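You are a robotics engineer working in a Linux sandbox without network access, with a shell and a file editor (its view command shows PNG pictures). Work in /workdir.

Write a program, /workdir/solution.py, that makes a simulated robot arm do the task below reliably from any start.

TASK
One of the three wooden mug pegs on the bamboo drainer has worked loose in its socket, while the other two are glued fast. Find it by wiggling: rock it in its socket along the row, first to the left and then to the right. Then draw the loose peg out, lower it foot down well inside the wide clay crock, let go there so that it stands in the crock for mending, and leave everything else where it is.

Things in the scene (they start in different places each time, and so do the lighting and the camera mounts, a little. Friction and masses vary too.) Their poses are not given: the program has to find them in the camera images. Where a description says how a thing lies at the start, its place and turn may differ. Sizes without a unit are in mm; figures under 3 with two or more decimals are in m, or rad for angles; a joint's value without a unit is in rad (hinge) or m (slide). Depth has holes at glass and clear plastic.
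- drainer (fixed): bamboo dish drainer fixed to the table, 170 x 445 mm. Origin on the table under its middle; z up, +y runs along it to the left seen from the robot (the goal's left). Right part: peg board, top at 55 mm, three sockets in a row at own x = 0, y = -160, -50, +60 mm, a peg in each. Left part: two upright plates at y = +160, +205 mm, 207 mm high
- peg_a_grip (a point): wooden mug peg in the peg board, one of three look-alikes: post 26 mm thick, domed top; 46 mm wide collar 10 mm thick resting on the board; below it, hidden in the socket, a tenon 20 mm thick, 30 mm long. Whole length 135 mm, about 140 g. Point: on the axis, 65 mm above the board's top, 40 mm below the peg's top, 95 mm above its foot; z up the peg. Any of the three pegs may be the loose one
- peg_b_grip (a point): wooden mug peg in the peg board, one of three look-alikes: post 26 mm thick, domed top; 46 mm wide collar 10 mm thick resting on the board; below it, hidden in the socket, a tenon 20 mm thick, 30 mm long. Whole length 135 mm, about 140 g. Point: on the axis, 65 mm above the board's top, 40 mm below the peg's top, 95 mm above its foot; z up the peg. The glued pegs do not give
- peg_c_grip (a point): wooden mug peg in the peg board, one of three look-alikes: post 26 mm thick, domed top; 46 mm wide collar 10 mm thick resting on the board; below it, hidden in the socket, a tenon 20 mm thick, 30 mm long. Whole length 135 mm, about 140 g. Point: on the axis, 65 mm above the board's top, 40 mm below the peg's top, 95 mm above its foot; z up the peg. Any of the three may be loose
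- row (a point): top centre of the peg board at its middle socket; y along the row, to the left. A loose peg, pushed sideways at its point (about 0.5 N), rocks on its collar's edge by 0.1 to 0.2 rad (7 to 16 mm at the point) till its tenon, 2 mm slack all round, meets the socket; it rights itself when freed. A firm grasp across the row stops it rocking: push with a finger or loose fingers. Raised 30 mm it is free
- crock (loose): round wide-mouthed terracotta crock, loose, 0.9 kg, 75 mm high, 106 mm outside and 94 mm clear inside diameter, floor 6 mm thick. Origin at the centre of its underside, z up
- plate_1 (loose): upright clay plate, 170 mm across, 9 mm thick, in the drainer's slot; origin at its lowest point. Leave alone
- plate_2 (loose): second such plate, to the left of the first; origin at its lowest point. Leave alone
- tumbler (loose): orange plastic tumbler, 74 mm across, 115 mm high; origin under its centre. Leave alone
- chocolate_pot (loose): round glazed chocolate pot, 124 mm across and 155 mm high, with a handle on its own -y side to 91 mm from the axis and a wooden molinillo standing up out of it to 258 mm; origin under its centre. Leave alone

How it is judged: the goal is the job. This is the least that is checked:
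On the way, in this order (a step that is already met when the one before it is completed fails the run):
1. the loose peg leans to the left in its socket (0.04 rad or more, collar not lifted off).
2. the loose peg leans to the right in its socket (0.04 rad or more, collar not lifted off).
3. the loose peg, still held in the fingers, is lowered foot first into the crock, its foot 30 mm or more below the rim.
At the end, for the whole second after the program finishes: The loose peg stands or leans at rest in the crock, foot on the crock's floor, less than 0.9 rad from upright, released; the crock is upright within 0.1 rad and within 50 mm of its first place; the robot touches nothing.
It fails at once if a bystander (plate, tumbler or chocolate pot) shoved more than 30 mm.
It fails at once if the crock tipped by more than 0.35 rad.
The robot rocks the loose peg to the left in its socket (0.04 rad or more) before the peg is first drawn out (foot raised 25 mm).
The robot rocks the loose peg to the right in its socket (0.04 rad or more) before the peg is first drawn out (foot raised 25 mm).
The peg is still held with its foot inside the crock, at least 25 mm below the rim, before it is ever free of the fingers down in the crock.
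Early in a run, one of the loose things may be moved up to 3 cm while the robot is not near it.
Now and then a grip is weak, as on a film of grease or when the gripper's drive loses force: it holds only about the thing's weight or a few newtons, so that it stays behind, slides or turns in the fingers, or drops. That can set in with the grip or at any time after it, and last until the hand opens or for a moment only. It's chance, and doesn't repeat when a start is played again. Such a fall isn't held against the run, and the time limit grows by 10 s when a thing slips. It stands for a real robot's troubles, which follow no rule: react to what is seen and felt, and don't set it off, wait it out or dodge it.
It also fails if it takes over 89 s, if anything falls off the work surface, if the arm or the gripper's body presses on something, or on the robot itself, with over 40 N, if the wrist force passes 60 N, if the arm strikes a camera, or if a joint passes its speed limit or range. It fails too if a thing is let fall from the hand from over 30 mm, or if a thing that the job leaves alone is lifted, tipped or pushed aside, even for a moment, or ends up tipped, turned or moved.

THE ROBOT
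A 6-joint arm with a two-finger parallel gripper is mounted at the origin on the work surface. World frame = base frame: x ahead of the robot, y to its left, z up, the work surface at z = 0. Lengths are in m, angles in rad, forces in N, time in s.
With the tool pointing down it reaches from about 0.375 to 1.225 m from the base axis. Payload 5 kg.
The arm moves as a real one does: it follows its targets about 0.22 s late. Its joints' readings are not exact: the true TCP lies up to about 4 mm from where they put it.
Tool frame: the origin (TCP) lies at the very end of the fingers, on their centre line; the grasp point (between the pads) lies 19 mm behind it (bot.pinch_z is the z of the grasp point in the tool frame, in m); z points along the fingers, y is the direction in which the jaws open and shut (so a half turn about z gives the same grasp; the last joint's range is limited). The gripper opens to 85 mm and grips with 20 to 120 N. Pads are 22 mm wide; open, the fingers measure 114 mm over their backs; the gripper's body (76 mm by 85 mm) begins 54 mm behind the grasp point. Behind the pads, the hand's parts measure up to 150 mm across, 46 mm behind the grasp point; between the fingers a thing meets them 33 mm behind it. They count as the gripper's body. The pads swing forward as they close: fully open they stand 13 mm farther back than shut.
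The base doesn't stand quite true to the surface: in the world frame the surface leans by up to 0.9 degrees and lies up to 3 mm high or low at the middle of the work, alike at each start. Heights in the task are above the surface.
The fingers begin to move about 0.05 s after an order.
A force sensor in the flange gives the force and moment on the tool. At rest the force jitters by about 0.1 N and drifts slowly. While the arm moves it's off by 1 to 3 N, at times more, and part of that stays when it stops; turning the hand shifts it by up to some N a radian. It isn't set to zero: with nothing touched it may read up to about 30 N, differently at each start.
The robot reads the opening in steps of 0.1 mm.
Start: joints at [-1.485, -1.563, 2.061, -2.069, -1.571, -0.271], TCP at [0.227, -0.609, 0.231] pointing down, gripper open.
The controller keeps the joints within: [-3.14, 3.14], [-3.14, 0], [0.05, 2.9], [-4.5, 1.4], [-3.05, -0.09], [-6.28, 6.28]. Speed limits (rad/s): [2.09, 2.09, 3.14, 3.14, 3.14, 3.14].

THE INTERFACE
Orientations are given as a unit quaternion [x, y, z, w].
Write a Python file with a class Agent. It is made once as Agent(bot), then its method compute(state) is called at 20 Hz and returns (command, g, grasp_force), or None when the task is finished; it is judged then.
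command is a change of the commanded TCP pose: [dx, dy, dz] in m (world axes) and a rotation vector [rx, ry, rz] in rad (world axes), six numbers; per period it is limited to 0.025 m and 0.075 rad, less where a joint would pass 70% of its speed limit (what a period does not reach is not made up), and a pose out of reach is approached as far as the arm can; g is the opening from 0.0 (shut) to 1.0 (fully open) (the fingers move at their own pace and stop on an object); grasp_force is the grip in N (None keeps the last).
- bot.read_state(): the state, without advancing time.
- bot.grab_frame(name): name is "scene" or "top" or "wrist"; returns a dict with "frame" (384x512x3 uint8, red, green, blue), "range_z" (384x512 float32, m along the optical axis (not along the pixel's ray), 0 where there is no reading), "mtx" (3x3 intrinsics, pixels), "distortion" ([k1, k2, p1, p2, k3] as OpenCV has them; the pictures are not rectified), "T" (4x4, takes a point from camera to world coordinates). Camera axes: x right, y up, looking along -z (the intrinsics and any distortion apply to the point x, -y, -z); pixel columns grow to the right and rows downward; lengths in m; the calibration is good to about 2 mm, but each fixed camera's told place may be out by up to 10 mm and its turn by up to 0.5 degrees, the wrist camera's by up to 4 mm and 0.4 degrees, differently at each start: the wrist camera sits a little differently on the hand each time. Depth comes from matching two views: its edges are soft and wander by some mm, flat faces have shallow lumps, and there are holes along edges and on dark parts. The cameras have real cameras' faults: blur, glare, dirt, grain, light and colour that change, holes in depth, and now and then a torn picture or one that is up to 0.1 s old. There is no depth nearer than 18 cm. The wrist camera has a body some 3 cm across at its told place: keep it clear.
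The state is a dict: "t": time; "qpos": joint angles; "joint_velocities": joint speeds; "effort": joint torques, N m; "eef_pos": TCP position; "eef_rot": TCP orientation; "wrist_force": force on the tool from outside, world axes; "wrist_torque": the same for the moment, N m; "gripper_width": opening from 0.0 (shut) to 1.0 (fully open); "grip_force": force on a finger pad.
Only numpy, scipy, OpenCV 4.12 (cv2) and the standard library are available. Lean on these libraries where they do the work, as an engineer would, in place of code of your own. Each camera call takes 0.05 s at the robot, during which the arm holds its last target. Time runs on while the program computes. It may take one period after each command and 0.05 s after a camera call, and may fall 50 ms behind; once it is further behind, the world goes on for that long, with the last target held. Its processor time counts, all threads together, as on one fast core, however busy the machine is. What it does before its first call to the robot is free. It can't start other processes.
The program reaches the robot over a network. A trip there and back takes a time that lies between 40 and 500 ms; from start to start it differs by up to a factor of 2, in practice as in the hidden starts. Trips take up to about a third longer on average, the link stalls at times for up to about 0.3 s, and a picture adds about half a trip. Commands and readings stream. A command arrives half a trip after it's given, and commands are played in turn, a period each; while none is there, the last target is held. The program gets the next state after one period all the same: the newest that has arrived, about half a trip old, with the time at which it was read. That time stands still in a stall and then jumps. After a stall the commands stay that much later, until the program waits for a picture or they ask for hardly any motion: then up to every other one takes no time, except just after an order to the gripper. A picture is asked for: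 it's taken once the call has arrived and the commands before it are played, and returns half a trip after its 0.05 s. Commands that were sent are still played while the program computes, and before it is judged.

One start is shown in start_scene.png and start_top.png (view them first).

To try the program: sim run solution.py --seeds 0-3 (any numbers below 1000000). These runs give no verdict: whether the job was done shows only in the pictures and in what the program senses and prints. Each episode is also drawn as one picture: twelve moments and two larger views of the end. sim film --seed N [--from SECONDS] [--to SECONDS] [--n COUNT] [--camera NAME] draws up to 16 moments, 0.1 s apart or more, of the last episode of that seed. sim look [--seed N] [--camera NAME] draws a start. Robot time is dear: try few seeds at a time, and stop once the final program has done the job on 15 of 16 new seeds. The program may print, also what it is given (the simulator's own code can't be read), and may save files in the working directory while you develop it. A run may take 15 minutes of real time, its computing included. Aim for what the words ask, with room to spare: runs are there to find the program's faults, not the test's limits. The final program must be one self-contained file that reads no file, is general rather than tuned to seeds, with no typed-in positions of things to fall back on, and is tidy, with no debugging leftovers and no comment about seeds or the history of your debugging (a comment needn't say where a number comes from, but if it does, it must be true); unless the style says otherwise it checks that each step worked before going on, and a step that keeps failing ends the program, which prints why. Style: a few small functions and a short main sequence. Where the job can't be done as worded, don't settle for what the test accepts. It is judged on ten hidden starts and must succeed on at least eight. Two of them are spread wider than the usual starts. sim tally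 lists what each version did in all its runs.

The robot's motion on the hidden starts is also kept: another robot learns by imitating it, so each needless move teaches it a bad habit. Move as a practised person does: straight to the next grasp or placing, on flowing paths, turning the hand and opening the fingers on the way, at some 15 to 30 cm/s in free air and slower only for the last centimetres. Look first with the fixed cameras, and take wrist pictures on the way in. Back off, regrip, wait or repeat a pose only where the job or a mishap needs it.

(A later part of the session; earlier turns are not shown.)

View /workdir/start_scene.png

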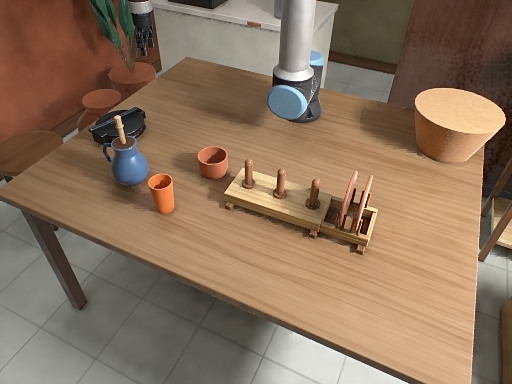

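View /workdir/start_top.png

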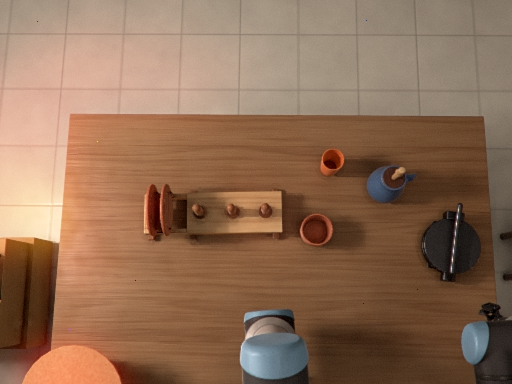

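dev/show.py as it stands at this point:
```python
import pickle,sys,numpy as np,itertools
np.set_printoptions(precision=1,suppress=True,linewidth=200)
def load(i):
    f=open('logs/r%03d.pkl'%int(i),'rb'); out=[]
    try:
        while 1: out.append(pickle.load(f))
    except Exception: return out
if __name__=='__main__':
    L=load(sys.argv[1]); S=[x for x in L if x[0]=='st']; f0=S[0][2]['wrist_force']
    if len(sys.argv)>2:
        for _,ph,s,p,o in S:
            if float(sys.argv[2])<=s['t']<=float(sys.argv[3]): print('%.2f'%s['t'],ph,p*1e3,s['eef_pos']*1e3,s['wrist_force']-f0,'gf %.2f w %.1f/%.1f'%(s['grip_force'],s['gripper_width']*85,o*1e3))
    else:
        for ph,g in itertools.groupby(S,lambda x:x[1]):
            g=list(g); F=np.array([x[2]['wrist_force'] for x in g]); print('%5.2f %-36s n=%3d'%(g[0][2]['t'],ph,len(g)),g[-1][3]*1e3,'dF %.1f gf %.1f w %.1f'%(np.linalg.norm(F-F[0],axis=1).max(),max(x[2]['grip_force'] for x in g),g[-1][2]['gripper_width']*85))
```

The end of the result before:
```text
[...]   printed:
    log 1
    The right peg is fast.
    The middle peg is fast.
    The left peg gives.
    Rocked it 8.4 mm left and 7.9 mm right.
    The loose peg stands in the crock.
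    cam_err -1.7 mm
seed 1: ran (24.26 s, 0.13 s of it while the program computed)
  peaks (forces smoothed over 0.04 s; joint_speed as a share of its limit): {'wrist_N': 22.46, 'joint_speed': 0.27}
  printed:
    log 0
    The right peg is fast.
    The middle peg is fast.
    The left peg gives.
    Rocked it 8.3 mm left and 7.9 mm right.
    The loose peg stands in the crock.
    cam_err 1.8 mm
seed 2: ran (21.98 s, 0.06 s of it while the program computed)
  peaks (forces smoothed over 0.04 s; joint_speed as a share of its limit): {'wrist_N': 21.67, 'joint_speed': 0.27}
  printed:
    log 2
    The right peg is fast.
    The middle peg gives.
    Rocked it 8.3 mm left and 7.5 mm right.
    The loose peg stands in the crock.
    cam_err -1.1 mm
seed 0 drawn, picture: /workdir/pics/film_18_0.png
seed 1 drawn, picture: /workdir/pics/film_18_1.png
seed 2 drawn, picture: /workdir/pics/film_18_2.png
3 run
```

View /workdir/pics/film_18_1.png

```bash
cd /workdir; for i in 1 2; do python3 dev/show.py $i; done; python3 dev/show.py 1 3.0 9.5;  python3 dev/show.py 2 10.5 22 | awk 'NR%2'
```

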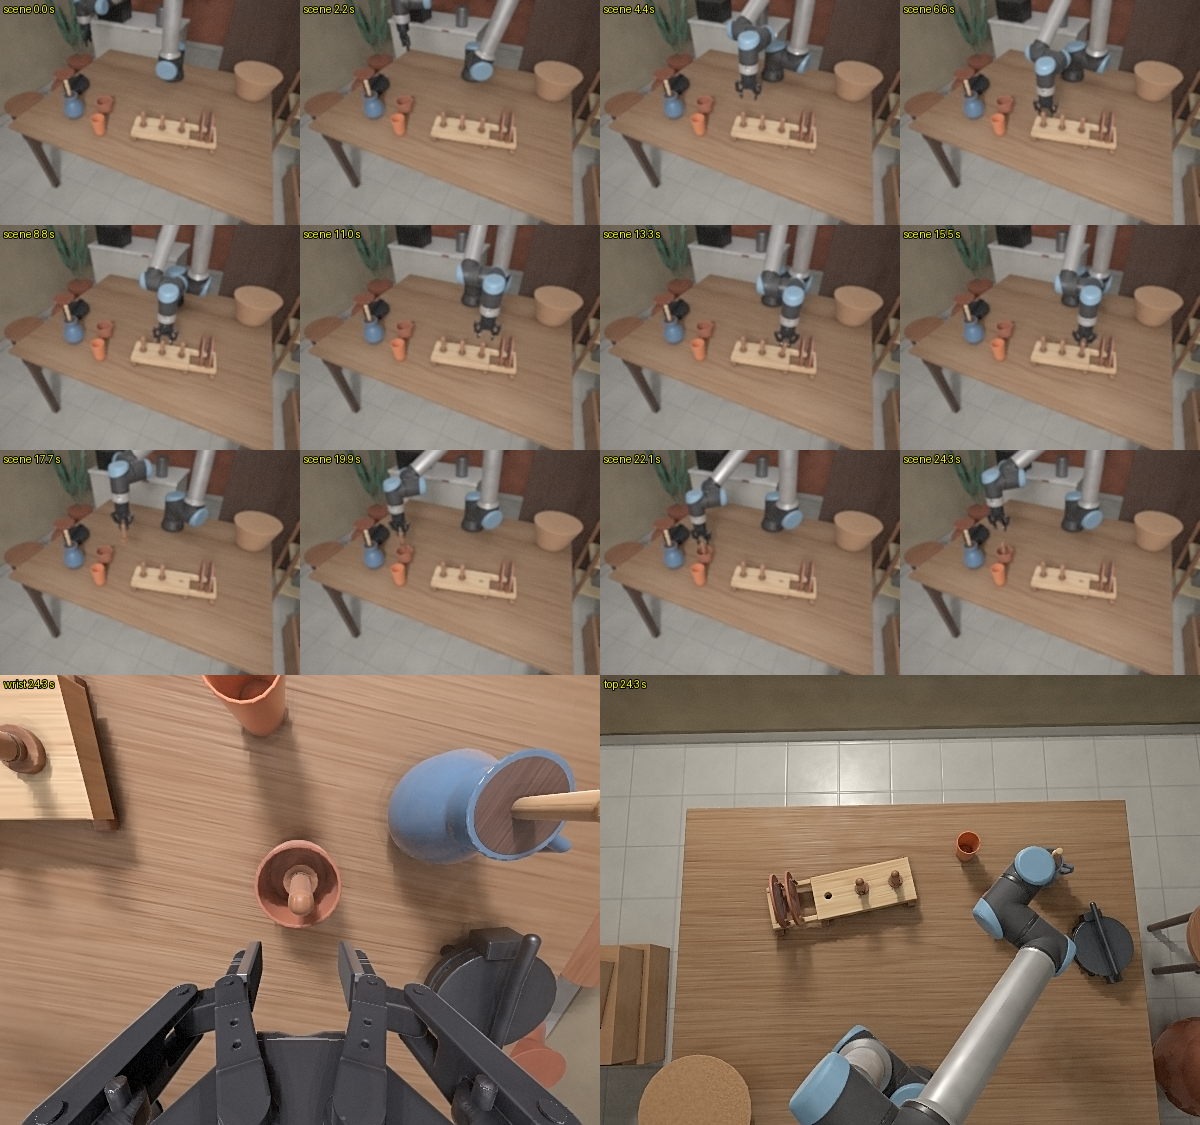

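```text
 0.00 approach/move                        n= 73 [498.4  -4.9 216.4] dF 11.4 gf 0.0 w 64.0
 3.85 approach/arrive/wait                 n=  6 [498.4  -4.9 216.4] dF 2.4 gf 0.0 w 64.0
 4.16 find_loose_peg/move                  n= 21 [497.   -7.  116.8] dF 2.1 gf 0.0 w 64.0
 5.49 find_loose_peg/arrive/wait           n=  3 [497.   -7.  116.8] dF 0.9 gf 0.0 w 64.0
 5.64 find_loose_peg/probe                 n= 27 [497.   -7.  116.8] dF 1.4 gf 0.5 w 48.8
 6.99 find_loose_peg/move                  n= 34 [519.4 100.7 118.5] dF 21.8 gf 12.8 w 59.0
 8.68 find_loose_peg/arrive/wait           n=  3 [519.4 100.7 118.5] dF 1.1 gf 0.0 w 59.0
 8.84 find_loose_peg/probe                 n= 24 [519.4 100.7 118.5] dF 5.8 gf 2.0 w 46.5
10.04 find_loose_peg/move                  n= 34 [542.  209.4 120.1] dF 19.1 gf 13.8 w 59.0
11.72 find_loose_peg/arrive/wait           n=  4 [542.  209.4 120.1] dF 1.9 gf 0.0 w 59.0
11.94 find_loose_peg/probe                 n= 27 [542.  209.4 120.1] dF 1.9 gf 0.3 w 43.7
13.28 find_loose_peg/rock/move             n= 42 [539.8 198.4 120.1] dF 2.3 gf 0.7 w 32.0
15.39 find_loose_peg/rock/arrive/wait      n=  5 [539.8 198.4 120.1] dF 0.9 gf 0.2 w 32.0
15.64 grip/wait                            n=  6 [539.8 198.4 120.1] dF 0.7 gf 0.0 w 28.5
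15.94 deliver/move                         n= 60 [ 458.1 -334.   281.9] dF 4.2 gf 20.8 w 25.2
18.94 deliver/arrive/wait                  n=  7 [ 458.1 -334.   281.9] dF 2.7 gf 20.4 w 25.2
19.28 deliver/set_down/move                n= 31 [ 456.9 -331.9   98.8] dF 2.1 gf 20.4 w 25.2
21.16 deliver/set_down                     n= 25 [ 456.9 -331.9   95.1] dF 7.1 gf 21.1 w 25.2
22.41 deliver/set_down/wait                n=  7 [ 456.9 -331.9   95.1] dF 8.4 gf 22.4 w 26.7
22.76 look_for_peg/move                    n= 17 [ 456.9 -331.9  215.6] dF 2.1 gf 0.0 w 48.0
23.60 look_for_peg/arrive/wait             n=  8 [ 456.9 -331.9  215.6] dF 2.3 gf 0.0 w 48.0
23.99                                      n=  1 [ 456.9 -331.9  215.6] dF 0.0 gf 0.0 w 48.0
 0.00 approach/move                        n= 76 [602.4   5.5 223.6] dF 4.5 gf 0.0 w 64.0
 4.08 approach/arrive/wait                 n=  5 [602.4   5.5 223.6] dF 2.1 gf 0.0 w 64.0
 4.35 find_loose_peg/move                  n= 22 [599.5   4.9 116.2] dF 2.1 gf 0.0 w 64.0
 5.67 find_loose_peg/arrive/wait           n=  5 [599.5   4.9 116.2] dF 0.9 gf 0.0 w 64.0
 5.93 find_loose_peg/probe                 n= 27 [599.5   4.9 116.2] dF 1.9 gf 0.8 w 48.0
 7.28 find_loose_peg/move                  n= 34 [619.  113.5 116.9] dF 15.7 gf 9.8 w 59.0
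 8.97 find_loose_peg/arrive/wait           n=  2 [619.  113.5 116.9] dF 0.8 gf 0.0 w 59.0
 9.07 find_loose_peg/probe                 n= 29 [619.  113.5 116.9] dF 1.4 gf 0.4 w 43.6
10.53 find_loose_peg/rock/move             n= 42 [617.  102.5 116.9] dF 3.0 gf 0.8 w 32.0
12.63 find_loose_peg/rock/arrive/wait      n=  4 [617.  102.5 116.9] dF 0.7 gf 0.2 w 32.0
12.82 grip/wait                            n=  5 [617.  102.5 116.9] dF 0.7 gf 0.0 w 29.6
13.07 deliver/move                         n= 47 [ 472.1 -212.5  276.1] dF 5.5 gf 20.5 w 25.3
15.42 deliver/arrive/wait                  n=  5 [ 472.1 -212.5  276.1] dF 1.8 gf 20.1 w 25.3
15.68 deliver/set_down/move                n= 33 [ 462.4 -216.8   97.6] dF 2.0 gf 20.1 w 25.3
17.54 deliver/set_down                     n= 27 [ 462.4 -216.8   93.3] dF 5.1 gf 20.6 w 25.3
18.92 deliver/set_down/wait                n=  6 [ 462.4 -216.8   93.3] dF 8.0 gf 21.4 w 27.7
19.22 look_for_peg/move                    n= 17 [ 462.4 -216.8  215.7] dF 2.4 gf 0.0 w 48.0
20.07 look_for_peg/arrive/wait             n=  7 [ 462.4 -216.8  215.7] dF 1.2 gf 0.0 w 48.0
20.42                                      n=  1 [ 462.4 -216.8  215.7] dF 0.0 gf 0.0 w 48.0
3.06 approach/move [490.2 -23.  323.7] [ 444.3 -128.5  322.8] [-8.3 -2.   0.8] gf 0.00 w 66.7/64.6
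3.10 approach/move [493.6 -15.4 322.1] [ 449.1 -117.8  322.9] [-8.1 -1.1  0.4] gf 0.00 w 66.4/64.4
3.15 approach/move [496.  -10.1 318.6] [ 454.8 -105.   323.1] [-8.8 -2.1 -0.8] gf 0.00 w 65.9/64.2
3.20 approach/move [497.5  -6.8 312.9] [460.6 -92.2 323.3] [-10.   -3.1  -0.4] gf 0.00 w 65.5/64.1
3.25 approach/move [498.2  -5.3 304.9] [466.3 -79.5 323.5] [-9.3 -2.9  0.3] gf 0.00 w 65.0/64.0
3.29 approach/move [498.4  -4.9 294.7] [471.  -69.  323.6] [-9.4 -2.7 -0.6] gf 0.00 w 64.8/64.0
3.33 approach/move [498.4  -4.9 283. ] [475.5 -58.9 323.7] [-9.2 -3.  -0.7] gf 0.00 w 64.6/64.0
3.40 approach/move [498.4  -4.9 270.4] [482.1 -43.9 323.6] [-10.5  -2.8   0.8] gf 0.00 w 64.2/64.0
3.45 approach/move [498.4  -4.9 257.8] [486.4 -34.2 322.8] [-10.2  -2.2   1.5] gf 0.00 w 64.1/64.0
3.50 approach/move [498.4  -4.9 246. ] [489.9 -26.  320.9] [-9.2 -1.7  0.2] gf 0.00 w 64.0/64.0
3.55 approach/move [498.4  -4.9 235.9] [492.7 -19.5 317.6] [-9.7 -3.   0.4] gf 0.00 w 64.0/64.0
3.61 approach/move [498.4  -4.9 227.8] [495.1 -14.1 311.5] [-10.3  -2.3  -0.3] gf 0.00 w 64.0/64.0
3.65 approach/move [498.4  -4.9 222. ] [496.3 -11.4 305.6] [-10.7  -2.4   0.8] gf 0.00 w 64.0/64.0
3.67 approach/move [498.4  -4.9 218.5] [496.9 -10.1 301.6] [-11.   -2.8   1.2] gf 0.00 w 64.0/64.0
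3.74 approach/move [498.4  -4.9 216.9] [497.9  -7.9 288.9] [-10.8  -3.3   0.7] gf 0.00 w 64.0/64.0
3.80 approach/move [498.4  -4.9 216.4] [498.5  -6.8 276.4] [-9.9 -3.5  1. ] gf 0.00 w 64.0/64.0
3.85 approach/arrive/wait [498.4  -4.9 216.4] [498.7  -6.2 265.5] [-9.8 -3.4  0.4] gf 0.00 w 64.0/64.0
3.90 approach/arrive/wait [498.4  -4.9 216.4] [498.8  -5.8 254.9] [-10.1  -3.7  -1.3] gf 0.00 w 64.0/64.0
3.94 approach/arrive/wait [498.4  -4.9 216.4] [498.8  -5.6 246.8] [-10.8  -2.7  -1.6] gf 0.00 w 64.0/64.0
3.99 approach/arrive/wait [498.4  -4.9 216.4] [498.7  -5.3 238.3] [-10.6  -2.3   0. ] gf 0.00 w 64.0/64.0
4.03 approach/arrive/wait [498.4  -4.9 216.4] [498.6  -5.2 233.6] [-10.6  -2.4  -0.7] gf 0.00 w 64.0/64.0
4.09 approach/arrive/wait [498.4  -4.9 216.4] [498.5  -5.1 226.5] [-10.3  -3.2  -0.6] gf 0.00 w 64.0/64.0
4.16 find_loose_peg/move [498.3  -4.9 216. ] [498.3  -5.  222. ] [-10.3  -4.1  -0.4] gf 0.00 w 64.0/64.0
4.49 find_loose_peg/move [498.3  -5.  214.4] [498.4  -4.9 216.7] [-10.6  -3.1  -0.3] gf 0.00 w 64.0/64.0
4.53 find_loose_peg/move [498.1  -5.3 211.2] [498.3  -4.9 216.6] [-10.5  -3.2  -0.3] gf 0.00 w 64.0/64.0
4.58 find_loose_peg/move [497.9  -5.6 206.6] [498.4  -4.9 216.6] [-10.3  -3.3  -0. ] gf 0.00 w 64.0/64.0
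4.63 find_loose_peg/move [497.7  -5.9 201. ] [498.4  -4.9 216.5] [-10.4  -3.2   0.1] gf 0.00 w 64.0/64.0
4.70 find_loose_peg/move [497.4  -6.3 194.7] [498.4  -4.9 216.5] [-10.7  -3.1   0.2] gf 0.00 w 64.0/64.0
4.74 find_loose_peg/move [497.2  -6.6 188.1] [498.4  -5.  216.3] [-10.6  -3.4   0.3] gf 0.00 w 64.0/64.0
4.78 find_loose_peg/move [497.1  -6.8 181.8] [498.4  -5.  216. ] [-10.7  -3.5   0. ] gf 0.00 w 64.0/64.0
4.83 find_loose_peg/move [497.   -6.9 175.7] [498.4  -5.1 215.4] [-10.6  -3.2   0.2] gf 0.00 w 64.0/64.0
4.89 find_loose_peg/move [497.   -7.  169.5] [498.3  -5.2 213.3] [-10.2  -3.1   0.7] gf 0.00 w 64.0/64.0
4.93 find_loose_peg/move [497.   -7.  162.7] [498.3  -5.4 211.1] [-9.9 -2.4  0.8] gf 0.00 w 64.0/64.0
4.98 find_loose_peg/move [497.   -7.  155.2] [498.2  -5.6 207.6] [-9.9 -3.4  1.1] gf 0.00 w 64.0/64.0
5.04 find_loose_peg/move [497.   -7.  147.5] [498.   -5.9 202.4] [-10.4  -3.8   0.6] gf 0.00 w 64.0/64.0
5.09 find_loose_peg/move [497.   -7.  140.1] [497.8  -6.2 197.1] [-10.8  -3.1  -0.3] gf 0.00 w 64.0/64.0
5.15 find_loose_peg/move [497.   -7.  133.3] [497.6  -6.5 190.5] [-12.   -3.7  -0.3] gf 0.00 w 64.0/64.0
5.20 find_loose_peg/move [497.   -7.  127.5] [497.5  -6.7 184.7] [-10.5  -4.   -0.3] gf 0.00 w 64.0/64.0
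5.23 find_loose_peg/move [497.  -7. 123.] [497.5  -6.8 180.6] [-10.   -3.9   0.4] gf 0.00 w 64.0/64.0
5.29 find_loose_peg/move [497.   -7.  119.9] [497.4  -6.9 173.2] [-10.   -3.7   0.3] gf 0.00 w 64.0/64.0
5.34 find_loose_peg/move [497.   -7.  117.9] [497.4  -7.  166.5] [-10.6  -3.2   0.8] gf 0.00 w 64.0/64.0
5.39 find_loose_peg/move [497.  -7. 117.] [497.4  -7.1 159.5] [-10.7  -2.8  -0.2] gf 0.00 w 64.0/64.0
5.44 find_loose_peg/move [497.   -7.  116.8] [497.4  -7.1 152.4] [-10.8  -3.5   0.7] gf 0.00 w 64.0/64.0
5.49 find_loose_peg/arrive/wait [497.   -7.  116.8] [497.3  -7.1 145.5] [-10.4  -3.9   0.6] gf 0.00 w 64.0/64.0
5.54 find_loose_peg/arrive/wait [497.   -7.  116.8] [497.3  -7.1 139.1] [-10.4  -3.3   0.1] gf 0.00 w 64.0/64.0
5.58 find_loose_peg/arrive/wait [497.   -7.  116.8] [497.2  -7.1 134.3] [-10.9  -3.4   0.1] gf 0.00 w 64.0/64.0
5.64 find_loose_peg/probe [497.   -7.  116.8] [497.2  -7.1 128.7] [-11.   -3.3  -0.5] gf 0.00 w 64.0/63.3
5.69 find_loose_peg/probe [497.   -7.  116.8] [497.   -7.  124.9] [-10.4  -3.5   0.1] gf 0.00 w 64.0/62.6
5.74 find_loose_peg/probe [497.   -7.  116.8] [496.9  -7.  122.1] [-10.   -3.4   0.5] gf 0.00 w 64.0/61.9
5.77 find_loose_peg/probe [497.   -7.  116.8] [496.9  -7.  121.1] [-10.3  -3.3  -0.2] gf 0.00 w 64.0/61.2
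5.81 find_loose_peg/probe [497.   -7.  116.8] [496.9  -7.  119.8] [-10.3  -2.7  -0.3] gf 0.00 w 64.0/60.5
5.87 find_loose_peg/probe [497.   -7.  116.8] [496.9  -6.9 118.5] [-10.2  -3.2   0.3] gf 0.00 w 64.0/59.8
5.93 find_loose_peg/probe [497.   -7.  116.8] [497.   -7.  117.7] [-10.1  -3.    0.1] gf 0.00 w 62.9/59.1
5.98 find_loose_peg/probe [497.   -7.  116.8] [496.9  -7.  117.4] [-10.4  -3.3   0.3] gf 0.00 w 62.2/58.4
6.03 find_loose_peg/probe [497.   -7.  116.8] [496.9  -7.  117.1] [-10.2  -3.2   0.1] gf 0.00 w 61.4/57.7
6.08 find_loose_peg/probe [497.   -7.  116.8] [497.  -7. 117.] [-10.3  -2.9  -0.1] gf 0.00 w 60.7/57.0
6.15 find_loose_peg/probe [497.   -7.  116.8] [497.   -7.  116.9] [-10.2  -3.2  -0. ] gf 0.00 w 59.9/56.3
6.19 find_loose_peg/probe [497.   -7.  116.8] [497.   -7.  116.9] [-10.4  -3.2  -0.3] gf 0.00 w 59.2/55.6
6.24 find_loose_peg/probe [497.   -7.  116.8] [497.   -7.  116.9] [-10.5  -2.7  -0.1] gf 0.00 w 58.5/54.9
6.28 find_loose_peg/probe [497.   -7.  116.8] [497.   -7.  116.8] [-10.7  -3.1  -0.2] gf 0.00 w 58.0/54.2
6.33 find_loose_peg/probe [497.   -7.  116.8] [497.   -7.  116.8] [-10.1  -3.2  -0.1] gf 0.00 w 57.2/53.5
6.39 find_loose_peg/probe [497.   -7.  116.8] [497.   -7.  116.8] [-10.3  -3.3   0.1] gf 0.00 w 56.4/52.8
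6.44 find_loose_peg/probe [497.   -7.  116.8] [497.   -7.  116.8] [-10.4  -3.   -0.1] gf 0.00 w 55.7/52.1
6.49 find_loose_peg/probe [497.   -7.  116.8] [497.   -7.  116.8] [-10.1  -3.1  -0.1] gf 0.00 w 55.0/51.4
6.53 find_loose_peg/probe [497.   -7.  116.8] [497.   -7.  116.8] [-10.4  -3.1  -0.2] gf 0.00 w 54.6/50.7
6.59 find_loose_peg/probe [497.   -7.  116.8] [497.   -7.  116.8] [-10.2  -2.9  -0. ] gf 0.00 w 53.7/50.0
6.65 find_loose_peg/probe [497.   -7.  116.8] [497.   -7.  116.8] [-10.4  -3.2  -0.1] gf 0.00 w 52.9/49.3
6.67 find_loose_peg/probe [497.   -7.  116.8] [497.   -7.  116.8] [-10.3  -3.3  -0. ] gf 0.00 w 52.9/48.6
6.74 find_loose_peg/probe [497.   -7.  116.8] [497.   -7.  116.8] [-10.3  -3.    0. ] gf 0.00 w 51.5/47.9
6.79 find_loose_peg/probe [497.   -7.  116.8] [497.   -7.  116.8] [-10.2  -3.    0.1] gf 0.00 w 50.8/47.2
6.83 find_loose_peg/probe [497.   -7.  116.8] [497.   -7.  116.8] [-10.1  -3.    0.1] gf 0.00 w 50.4/46.5
6.88 find_loose_peg/probe [497.   -7.  116.8] [497.   -7.  116.8] [-10.4  -3.1  -0. ] gf 0.00 w 49.5/45.8
6.93 find_loose_peg/probe [497.   -7.  116.8] [497.   -7.  116.8] [-10.5  -3.7   0.7] gf 0.52 w 48.8/45.1
6.99 find_loose_peg/move [497.   -7.  117.3] [497.   -7.2 116.9] [-15.   -9.8   4.4] gf 3.68 w 48.1/59.0
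7.04 find_loose_peg/move [497.   -7.  119.2] [497.   -7.4 116.9] [-16.1 -14.    4.6] gf 5.93 w 47.4/59.0
7.08 find_loose_peg/move [497.  -7. 123.] [497.   -7.5 117. ] [-18.8 -18.1   7.8] gf 8.21 w 47.1/59.0
7.14 find_loose_peg/move [497.  -7. 129.] [496.9  -7.9 117.1] [-23.9 -21.7  11.1] gf 10.50 w 46.2/59.0
7.19 find_loose_peg/move [497.   -7.  137.1] [496.9  -8.1 117.2] [-27.  -25.5  13.6] gf 12.78 w 45.5/59.0
7.24 find_loose_peg/move [497.   -7.  146.5] [497.   -7.9 117.1] [-9.8 -1.6 -0.8] gf 0.00 w 47.8/59.0
7.28 find_loose_peg/move [497.   -7.  156.3] [497.   -7.3 117. ] [-10.1  -2.9  -0.6] gf 0.00 w 52.4/59.0
7.34 find_loose_peg/move [497.1  -6.5 165.7] [496.9  -7.  117.3] [-10.   -3.7  -0.7] gf 0.00 w 58.8/59.0
7.39 find_loose_peg/move [497.4  -4.9 173.8] [496.9  -7.  118.3] [-10.4  -3.3  -0.4] gf 0.00 w 59.0/59.0
7.44 find_loose_peg/move [498.1  -1.4 179.9] [496.8  -7.  120.4] [-10.7  -3.   -1.8] gf 0.00 w 59.0/59.0
7.48 find_loose_peg/move [499.3   4.4 183.8] [496.8  -7.  123.3] [-10.1  -2.9  -1.5] gf 0.00 w 59.0/59.0
7.54 find_loose_peg/move [501.   12.4 185.8] [496.9  -7.  129. ] [-10.2  -2.3  -1.7] gf 0.00 w 59.0/59.0
7.58 find_loose_peg/move [503.1  22.6 186.4] [496.9  -7.  134.3] [-9.6 -3.3 -1.9] gf 0.00 w 59.0/59.0
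7.64 find_loose_peg/move [505.6  34.3 186.6] [497.1  -6.9 143. ] [-10.5  -3.6  -1.2] gf 0.00 w 59.0/59.0
7.69 find_loose_peg/move [508.2  46.8 186.8] [497.3  -6.7 151.1] [-10.9  -3.2  -0.2] gf 0.00 w 59.0/59.0
7.73 find_loose_peg/move [510.8  59.4 187. ] [497.6  -5.9 157.7] [-10.9  -3.   -0. ] gf 0.00 w 59.0/59.0
7.78 find_loose_peg/move [513.2  71.1 187.2] [498.1  -4.1 165.1] [-10.3  -3.4  -0.4] gf 0.00 w 59.0/59.0
7.83 find_loose_peg/move [515.3  81.3 187.1] [498.7  -1.6 170.4] [-10.7  -4.   -0.1] gf 0.00 w 59.0/59.0
7.89 find_loose_peg/move [517.   89.3 186.3] [500.1   4.8 177. ] [-10.2  -4.1   0.7] gf 0.00 w 59.0/59.0
7.93 find_loose_peg/move [518.2  95.1 184.5] [501.3  10.4 179.9] [-10.7  -3.3   0.8] gf 0.00 w 59.0/59.0
7.98 find_loose_peg/move [519.   98.6 181.4] [503.   18.6 182.3] [-11.6  -4.8   0.2] gf 0.00 w 59.0/59.0
8.05 find_loose_peg/move [519.3 100.2 176.9] [505.8  31.6 184.4] [-10.8  -3.4  -0.7] gf 0.00 w 59.0/59.0
8.09 find_loose_peg/move [519.4 100.7 171.1] [507.6  40.5 185.3] [-10.8  -3.2   0.7] gf 0.00 w 59.0/59.0
8.11 find_loose_peg/move [519.4 100.7 164.3] [508.4  44.1 185.5] [-10.5  -3.9   0.6] gf 0.00 w 59.0/59.0
8.19 find_loose_peg/move [519.4 100.7 156.9] [512.1  61.7 186.3] [-10.5  -2.4   0.6] gf 0.00 w 59.0/59.0
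8.23 find_loose_peg/move [519.4 100.7 149.2] [513.7  69.7 186.3] [-10.5  -3.    1.1] gf 0.00 w 59.0/59.0
8.29 find_loose_peg/move [519.4 100.7 141.7] [515.6  79.4 185.4] [-9.7 -2.8  0.2] gf 0.00 w 59.0/59.0
8.34 find_loose_peg/move [519.4 100.7 135. ] [516.9  85.9 183.7] [-10.7  -3.2   1.6] gf 0.00 w 59.0/59.0
8.39 find_loose_peg/move [519.4 100.7 129.2] [517.9  90.8 181. ] [-10.6  -2.9   1.3] gf 0.00 w 59.0/59.0
8.43 find_loose_peg/move [519.4 100.7 124.7] [518.5  93.7 177.9] [-10.9  -3.6   0.9] gf 0.00 w 59.0/59.0
8.47 find_loose_peg/move [519.4 100.7 121.5] [518.9  95.8 174. ] [-10.7  -3.3   1.2] gf 0.00 w 59.0/59.0
8.51 find_loose_peg/move [519.4 100.7 119.6] [519.1  97.1 170.5] [-10.5  -1.7   0.6] gf 0.00 w 59.0/59.0
8.60 find_loose_peg/move [519.4 100.7 118.7] [519.4  99.1 159. ] [-10.   -3.9  -0. ] gf 0.00 w 59.0/59.0
8.63 find_loose_peg/move [519.4 100.7 118.5] [519.5  99.5 154.6] [-10.3  -4.2  -0.5] gf 0.00 w 59.0/59.0
8.68 find_loose_peg/arrive/wait [519.4 100.7 118.5] [519.6  99.9 149. ] [-10.1  -3.8  -0.4] gf 0.00 w 59.0/59.0
8.74 find_loose_peg/arrive/wait [519.4 100.7 118.5] [519.6 100.2 140.5] [-9.9 -3.2  0.1] gf 0.00 w 59.0/59.0
8.78 find_loose_peg/arrive/wait [519.4 100.7 118.5] [519.6 100.3 135.8] [-9.3 -3.1 -0.1] gf 0.00 w 59.0/59.0
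8.84 find_loose_peg/probe [519.4 100.7 118.5] [519.5 100.4 130.2] [-10.7  -3.1  -0.5] gf 0.00 w 59.0/58.3
8.89 find_loose_peg/probe [519.4 100.7 118.5] [519.4 100.5 126.5] [-10.8  -3.6  -0.4] gf 0.00 w 59.0/57.6
8.92 find_loose_peg/probe [519.4 100.7 118.5] [519.4 100.5 125. ] [-10.8  -3.5   0.1] gf 0.00 w 59.0/56.9
8.97 find_loose_peg/probe [519.4 100.7 118.5] [519.4 100.6 122.8] [-11.   -4.2   0.3] gf 0.00 w 59.0/56.2
9.05 find_loose_peg/probe [519.4 100.7 118.5] [519.3 100.6 120.5] [-11.   -3.9  -0.2] gf 0.00 w 59.0/55.5
9.07 find_loose_peg/probe [519.4 100.7 118.5] [519.3 100.6 120.1] [-10.8  -3.8   0.2] gf 0.00 w 58.7/54.8
9.14 find_loose_peg/probe [519.4 100.7 118.5] [519.4 100.6 119.3] [-10.6  -3.2   0.4] gf 0.00 w 57.8/54.1
9.19 find_loose_peg/probe [519.4 100.7 118.5] [519.4 100.6 119. ] [-10.7  -3.7   0.4] gf 0.00 w 57.1/53.4
9.24 find_loose_peg/probe [519.4 100.7 118.5] [519.4 100.6 118.8] [-10.7  -3.4   0.3] gf 0.00 w 56.3/52.7
9.28 find_loose_peg/probe [519.4 100.7 118.5] [519.4 100.6 118.7] [-10.5  -3.4   0.6] gf 0.00 w 55.7/52.0
9.35 find_loose_peg/probe [519.4 100.7 118.5] [519.4 100.6 118.6] [-10.3  -3.4   0.4] gf 0.00 w 54.9/51.3
9.38 find_loose_peg/probe [519.4 100.7 118.5] [519.4 100.6 118.6] [-10.3  -3.1   0.3] gf 0.00 w 54.4/50.6
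9.44 find_loose_peg/probe [519.4 100.7 118.5] [519.4 100.6 118.5] [-10.7  -3.3   0.9] gf 0.00 w 53.6/49.9
9.45 find_loose_peg/probe [519.4 100.7 118.5] [519.4 100.6 118.5] [-10.5  -3.3   0.3] gf 0.00 w 53.4/49.2
10.53 find_loose_peg/rock/move [619.  113.5 116.9] [619.  113.5 117. ] [-0.6  1.5  1.1] gf 0.37 w 42.9/39.4
10.62 find_loose_peg/rock/move [619.  113.6 116.9] [619.  113.4 117. ] [-0.4  1.7  1.2] gf 0.34 w 41.5/38.5
10.73 find_loose_peg/rock/move [619.1 113.9 116.9] [619.  113.4 117. ] [-0.5  1.9  1.1] gf 0.36 w 40.2/35.7
10.82 find_loose_peg/rock/move [619.1 114.2 116.9] [619.  113.4 117. ] [-0.2  1.5  1.1] gf 0.36 w 39.4/32.9
10.93 find_loose_peg/rock/move [619.1 114.3 116.9] [619.  113.5 117. ] [-0.5  1.6  0.9] gf 0.34 w 38.6/32.0
11.03 find_loose_peg/rock/move [619.1 114.2 116.9] [619.  113.5 117. ] [-0.4  1.1  1.8] gf 0.59 w 35.9/32.0
11.12 find_loose_peg/rock/move [619.  113.3 116.9] [619.1 113.7 117. ] [-0.3  1.1  1.7] gf 0.57 w 32.9/32.0
11.23 find_loose_peg/rock/move [618.6 111.  116.9] [619.2 113.9 117. ] [-0.6  1.2  1.7] gf 0.65 w 32.0/32.0
11.33 find_loose_peg/rock/move [617.9 107.2 116.9] [619.2 114.  117. ] [-0.5  1.1  1.9] gf 0.78 w 32.0/32.0
11.43 find_loose_peg/rock/move [617.  102.5 116.9] [619.2 113.9 117.1] [-0.4  1.5  1.9] gf 0.66 w 32.0/32.0
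11.52 find_loose_peg/rock/move [616.2  97.9 116.9] [619.1 113.5 117. ] [0.1 1.8 0.6] gf 0.31 w 32.0/32.0
11.62 find_loose_peg/rock/move [615.5  94.  116.9] [618.7 111.9 116.9] [ 0.5  2.9 -0.4] gf 0.14 w 32.0/32.0
11.72 find_loose_peg/rock/move [615.1  91.7 116.9] [618.2 109.  116.9] [0.2 2.7 0.4] gf 0.16 w 32.0/32.0
11.82 find_loose_peg/rock/move [614.9  90.9 116.9] [617.5 105.2 116.9] [0.  2.5 0.3] gf 0.00 w 32.0/32.0
11.93 find_loose_peg/rock/move [614.9  90.8 116.9] [616.8 100.9 117. ] [-0.   2.7  0.4] gf 0.00 w 32.0/32.0
12.02 find_loose_peg/rock/move [615.   91.2 116.9] [616.1  97.3 116.9] [0.3 4.  0.9] gf 0.70 w 32.0/32.0
12.12 find_loose_peg/rock/move [615.3  92.9 116.9] [615.6  94.1 117. ] [0.3 3.9 0.4] gf 0.63 w 32.0/32.0
12.22 find_loose_peg/rock/move [615.8  95.8 116.9] [615.3  92.4 117. ] [0.6 3.7 1.3] gf 0.65 w 32.0/32.0
12.32 find_loose_peg/rock/move [616.4  99.1 116.9] [615.2  91.8 117.1] [0.3 4.  1.3] gf 0.76 w 32.0/32.0
12.43 find_loose_peg/rock/move [616.8 101.5 116.9] [615.3  92.5 117. ] [0.2 3.3 0. ] gf 0.25 w 32.0/32.0
12.53 find_loose_peg/rock/move [617.  102.5 116.9] [615.5  94.4 116.9] [ 0.3  2.1 -0.3] gf 0.15 w 32.0/32.0
12.63 find_loose_peg/rock/arrive/wait [617.  102.5 116.9] [616.   97.1 116.9] [-0.3  1.8 -0. ] gf 0.16 w 32.0/32.0
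12.73 find_loose_peg/rock/arrive/wait [617.  102.5 116.9] [616.5  99.6 116.9] [0.2 2.  0.1] gf 0.00 w 32.0/32.0
12.82 grip/wait [617.  102.5 116.9] [616.8 100.9 116.9] [-0.4  2.3  0.2] gf 0.00 w 32.0/0.0
12.93 grip/wait [617.  102.5 116.9] [616.9 102.  116.9] [-0.5  1.6  0. ] gf 0.00 w 32.0/0.0
13.02 grip/wait [617.  102.5 116.9] [617.  102.3 116.9] [-0.3  1.8 -0.1] gf 0.00 w 29.6/0.0
13.12 deliver/move [617.  102.5 118.9] [617.1 102.4 117. ] [-0.7  1.9  2. ] gf 20.45 w 25.3/0.0
13.23 deliver/move [617.  102.5 127.7] [617.1 102.4 117. ] [-1.   1.5  1.8] gf 20.43 w 25.3/0.0
13.33 deliver/move [617.  102.5 145.6] [617.  102.5 117.1] [-0.4  1.7 -1.3] gf 20.12 w 25.3/0.0
13.43 deliver/move [617.  102.5 170.7] [616.8 102.5 118.3] [-0.3  1.7 -2.3] gf 20.12 w 25.3/0.0
13.53 deliver/move [617.  102.5 198.2] [616.7 102.5 123.8] [ 0.2  2.8 -3. ] gf 20.11 w 25.3/0.0
13.62 deliver/move [617.  102.5 225.6] [616.8 102.5 136. ] [ 0.   1.6 -2.5] gf 20.11 w 25.3/0.0
13.73 deliver/move [617.  102.5 250.7] [617.2 102.5 157. ] [-0.1  2.3 -2.8] gf 20.11 w 25.3/0.0
13.83 deliver/move [616.2 100.7 268.6] [617.5 102.4 181. ] [-0.2  1.8 -2. ] gf 20.11 w 25.3/0.0
13.93 deliver/move [612.4  92.4 277.3] [617.8 102.4 204.7] [ 0.1  3.2 -1. ] gf 20.11 w 25.3/0.0
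14.03 deliver/move [604.7  75.7 279.1] [617.9 102.3 230. ] [-0.5  2.4 -1. ] gf 20.11 w 25.3/0.0
14.12 deliver/move [594.   52.4 278.9] [617.3 100.9 251.4] [ 0.9  3.4 -0.8] gf 20.11 w 25.3/0.0
14.23 deliver/move [582.3  27.1 278.6] [614.2  94.9 266.8] [ 0.2  4.  -0.9] gf 20.11 w 25.3/0.0
14.33 deliver/move [570.7   1.9 278.3] [608.5  82.7 274. ] [ 1.   4.7 -1.3] gf 20.11 w 25.3/0.0
14.43 deliver/move [559.1 -23.4 278.1] [600.8  66.  276.8] [ 0.8  2.9 -1.2] gf 20.11 w 25.3/0.0
14.53 deliver/move [547.5 -48.6 277.8] [589.9  41.9 278. ] [-0.8  2.8 -2.7] gf 20.11 w 25.3/0.0
14.62 deliver/move [535.9 -73.9 277.6] [579.9  19.9 278.3] [-0.2  3.5 -0.8] gf 20.11 w 25.3/0.0
14.72 deliver/move [524.2 -99.2 277.3] [568.6  -4.9 278.3] [-0.1  3.2 -0.6] gf 20.11 w 25.3/0.0
14.82 deliver/move [ 512.6 -124.4  277. ] [558.  -27.9 278.1] [-0.5  2.8 -1.8] gf 20.11 w 25.3/0.0
14.92 deliver/move [ 501.  -149.7  276.8] [546.5 -53.1 277.8] [-1.5  2.9 -1.1] gf 20.11 w 25.3/0.0
15.03 deliver/move [ 489.6 -174.5  276.5] [534.  -80.4 277.6] [-0.9  2.  -1.3] gf 20.11 w 25.3/0.0
15.12 deliver/move [ 480.1 -195.   276.3] [ 522.4 -105.6  277.2] [-0.   3.4 -0.2] gf 20.11 w 25.3/0.0
15.22 deliver/move [ 474.4 -207.5  276.2] [ 510.8 -130.8  277. ] [ 0.8  3.1 -1.1] gf 20.11 w 25.3/0.0
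15.32 deliver/move [ 472.3 -212.1  276.1] [ 499.4 -155.4  276.7] [-0.7  3.1 -0.3] gf 20.11 w 25.3/0.0
15.42 deliver/arrive/wait [ 472.1 -212.5  276.1] [ 489.9 -175.8  276.5] [ 0.2  1.8 -0.9] gf 20.11 w 25.3/0.0
15.53 deliver/arrive/wait [ 472.1 -212.5  276.1] [ 481.2 -194.1  276.2] [-0.9  0.7 -1.8] gf 20.11 w 25.3/0.0
15.62 deliver/arrive/wait [ 472.1 -212.5  276.1] [ 476.2 -204.2  276.1] [-0.4  1.8 -1.1] gf 20.11 w 25.3/0.0
15.94 deliver/set_down/move [ 471.3 -212.8  276.1] [ 472.3 -212.   276. ] [ 0.   3.4 -1. ] gf 20.11 w 25.3/0.0
16.06 deliver/set_down/move [ 468.2 -214.2  275.9] [ 472.1 -212.2  276. ] [-0.1  3.3 -0.8] gf 20.11 w 25.3/0.0
16.16 deliver/set_down/move [ 464.5 -215.9  272.8] [ 472.  -212.4  276. ] [-0.1  3.3 -1. ] gf 20.11 w 25.3/0.0
16.24 deliver/set_down/move [ 462.6 -216.8  264.6] [ 471.5 -212.6  276. ] [ 0.7  2.8 -1.2] gf 20.11 w 25.3/0.0
16.36 deliver/set_down/move [ 462.4 -216.8  251.3] [ 469.4 -213.6  275.7] [ 0.6  2.9 -0.9] gf 20.11 w 25.3/0.0
16.47 deliver/set_down/move [ 462.4 -216.8  235.3] [ 466.5 -215.   273.4] [ 0.3  1.9 -0.6] gf 20.11 w 25.3/0.0
16.57 deliver/set_down/move [ 462.4 -216.8  219.2] [ 464.5 -216.1  267.8] [-0.2  2.1  0.1] gf 20.11 w 25.3/0.0
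16.67 deliver/set_down/move [ 462.4 -216.8  203. ] [ 463.4 -216.6  257.7] [-0.1  2.6 -1.5] gf 20.11 w 25.3/0.0
16.77 deliver/set_down/move [ 462.4 -216.8  186.8] [ 463.  -216.9  244.4] [-0.8  2.  -0.3] gf 20.11 w 25.3/0.0
16.79 deliver/set_down/move [ 462.4 -216.8  170.7] [ 462.9 -216.9  240.8] [-0.3  1.9 -1.1] gf 20.11 w 25.3/0.0
16.97 deliver/set_down/move [ 462.4 -216.8  154.5] [ 462.7 -217.   214.5] [ 0.8  2.1 -2.1] gf 20.11 w 25.3/0.0
17.06 deliver/set_down/move [ 462.4 -216.8  138.3] [ 462.4 -216.9  204.1] [ 0.3  2.9 -1.2] gf 20.11 w 25.3/0.0
17.16 deliver/set_down/move [ 462.4 -216.8  122.4] [ 462.5 -216.9  195.1] [-1.1  2.4  0.2] gf 20.11 w 25.3/0.0
17.27 deliver/set_down/move [ 462.4 -216.8  109. ] [ 462.6 -217.1  181.8] [ 0.4  2.9 -0.5] gf 20.11 w 25.3/0.0
17.36 deliver/set_down/move [ 462.4 -216.8  100.8] [ 462.7 -217.1  168.4] [-0.2  3.5 -0.7] gf 20.11 w 25.3/0.0
17.47 deliver/set_down/move [ 462.4 -216.8   97.8] [ 462.7 -217.1  151.6] [-0.4  2.  -2.3] gf 20.11 w 25.3/0.0
17.54 deliver/set_down [ 462.4 -216.8   97.4] [ 462.7 -217.1  139.8] [ 0.1  3.  -0.8] gf 20.11 w 25.3/0.0
17.66 deliver/set_down [ 462.4 -216.8   97. ] [ 462.6 -217.   122.5] [-0.8  2.  -1.3] gf 20.11 w 25.3/0.0
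17.77 deliver/set_down [ 462.4 -216.8   96.6] [ 462.5 -216.9  110.2] [-0.6  2.2 -2.5] gf 20.11 w 25.3/0.0
17.87 deliver/set_down [ 462.4 -216.8   96.2] [ 462.3 -216.8  103.2] [-0.   2.7 -1.5] gf 20.11 w 25.3/0.0
17.96 deliver/set_down [ 462.4 -216.8   95.8] [ 462.3 -216.8   99.9] [-0.3  2.3 -1.4] gf 20.11 w 25.3/0.0
18.07 deliver/set_down [ 462.4 -216.8   95.4] [ 462.3 -216.8   98. ] [ 0.1  2.3 -0.6] gf 20.11 w 25.3/0.0
18.15 deliver/set_down [ 462.4 -216.8   95. ] [ 462.3 -216.8   97.3] [-0.   2.6 -1.1] gf 20.11 w 25.3/0.0
18.27 deliver/set_down [ 462.4 -216.8   94.6] [ 462.3 -216.8   96.6] [-0.2  2.9 -0.5] gf 20.11 w 25.3/0.0
18.36 deliver/set_down [ 462.4 -216.8   94.2] [ 462.3 -216.8   96.1] [-0.1  2.7 -0.3] gf 20.11 w 25.3/0.0
18.46 deliver/set_down [ 462.4 -216.8   93.8] [ 462.3 -216.8   95.7] [ 0.1  2.8 -0.5] gf 20.11 w 25.3/0.0
18.57 deliver/set_down [ 462.4 -216.8   93.4] [ 462.3 -216.8   95.2] [-0.1  3.1 -0.9] gf 20.11 w 25.3/0.0
18.67 deliver/set_down [ 462.4 -216.8   93. ] [ 462.3 -216.8   94.9] [ 0.1  2.8 -0.8] gf 20.11 w 25.3/0.0
18.77 deliver/set_down [ 462.4 -216.8   92.6] [ 462.3 -216.8   94.4] [ 0.2  2.7 -0.8] gf 20.11 w 25.3/0.0
18.86 deliver/set_down [ 462.4 -216.8   93.3] [ 462.4 -216.9   94.2] [-0.1  3.7  4.2] gf 20.60 w 25.3/48.0
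18.96 deliver/set_down/wait [ 462.4 -216.8   93.3] [ 462.7 -217.1   94.1] [-1.   5.3 10.8] gf 21.38 w 25.3/48.0
18.97 deliver/set_down/wait [ 462.4 -216.8   93.3] [ 462.7 -217.1   94. ] [-1.   5.5 11.1] gf 21.44 w 25.3/48.0
19.17 deliver/set_down/wait [ 462.4 -216.8   93.3] [ 463.  -217.4   93.7] [-0.7  2.7  0.2] gf 0.00 w 27.7/48.0
19.25 look_for_peg/move [ 462.4 -216.8   95.3] [ 462.4 -216.9   93. ] [-0.3  2.8  0.3] gf 0.00 w 39.7/48.0
19.37 look_for_peg/move [ 462.4 -216.8  104.3] [ 462.4 -216.9   93.1] [0.1 2.4 0.3] gf 0.00 w 48.0/48.0
19.46 look_for_peg/move [ 462.4 -216.8  122.5] [ 462.4 -216.9   93.2] [0.3 2.7 0.2] gf 0.00 w 48.0/48.0
19.55 look_for_peg/move [ 462.4 -216.8  147.7] [ 462.4 -216.9   93.3] [-0.1  2.6  0.1] gf 0.00 w 48.0/48.0
19.67 look_for_peg/move [ 462.4 -216.8  174.5] [ 462.3 -216.8   94.6] [ 0.1  2.2 -0.6] gf 0.00 w 48.0/48.0
19.77 look_for_peg/move [ 462.4 -216.8  196.7] [ 462.3 -216.7   99.8] [ 0.3  2.7 -1.1] gf 0.00 w 48.0/48.0
19.86 look_for_peg/move [ 462.4 -216.8  210.3] [ 462.3 -216.8  110.3] [-0.8  2.1 -2.3] gf 0.00 w 48.0/48.0
19.95 look_for_peg/move [ 462.4 -216.8  215.3] [ 462.6 -217.   126.7] [ 0.4  2.8 -2.3] gf 0.00 w 48.0/48.0
20.07 look_for_peg/arrive/wait [ 462.4 -216.8  215.7] [ 463.  -217.4  153.3] [0.1 2.3 0.3] gf 0.00 w 48.0/48.0
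20.16 look_for_peg/arrive/wait [ 462.4 -216.8  215.7] [ 463.2 -217.6  174.4] [0.1 2.7 0.5] gf 0.00 w 48.0/48.0
20.25 look_for_peg/arrive/wait [ 462.4 -216.8  215.7] [ 463.1 -217.6  192. ] [0.5 2.6 0.4] gf 0.00 w 48.0/48.0
20.36 look_for_peg/arrive/wait [ 462.4 -216.8  215.7] [ 463.  -217.4  205.5] [-0.3  2.1  0.1] gf 0.00 w 48.0/48.0
```

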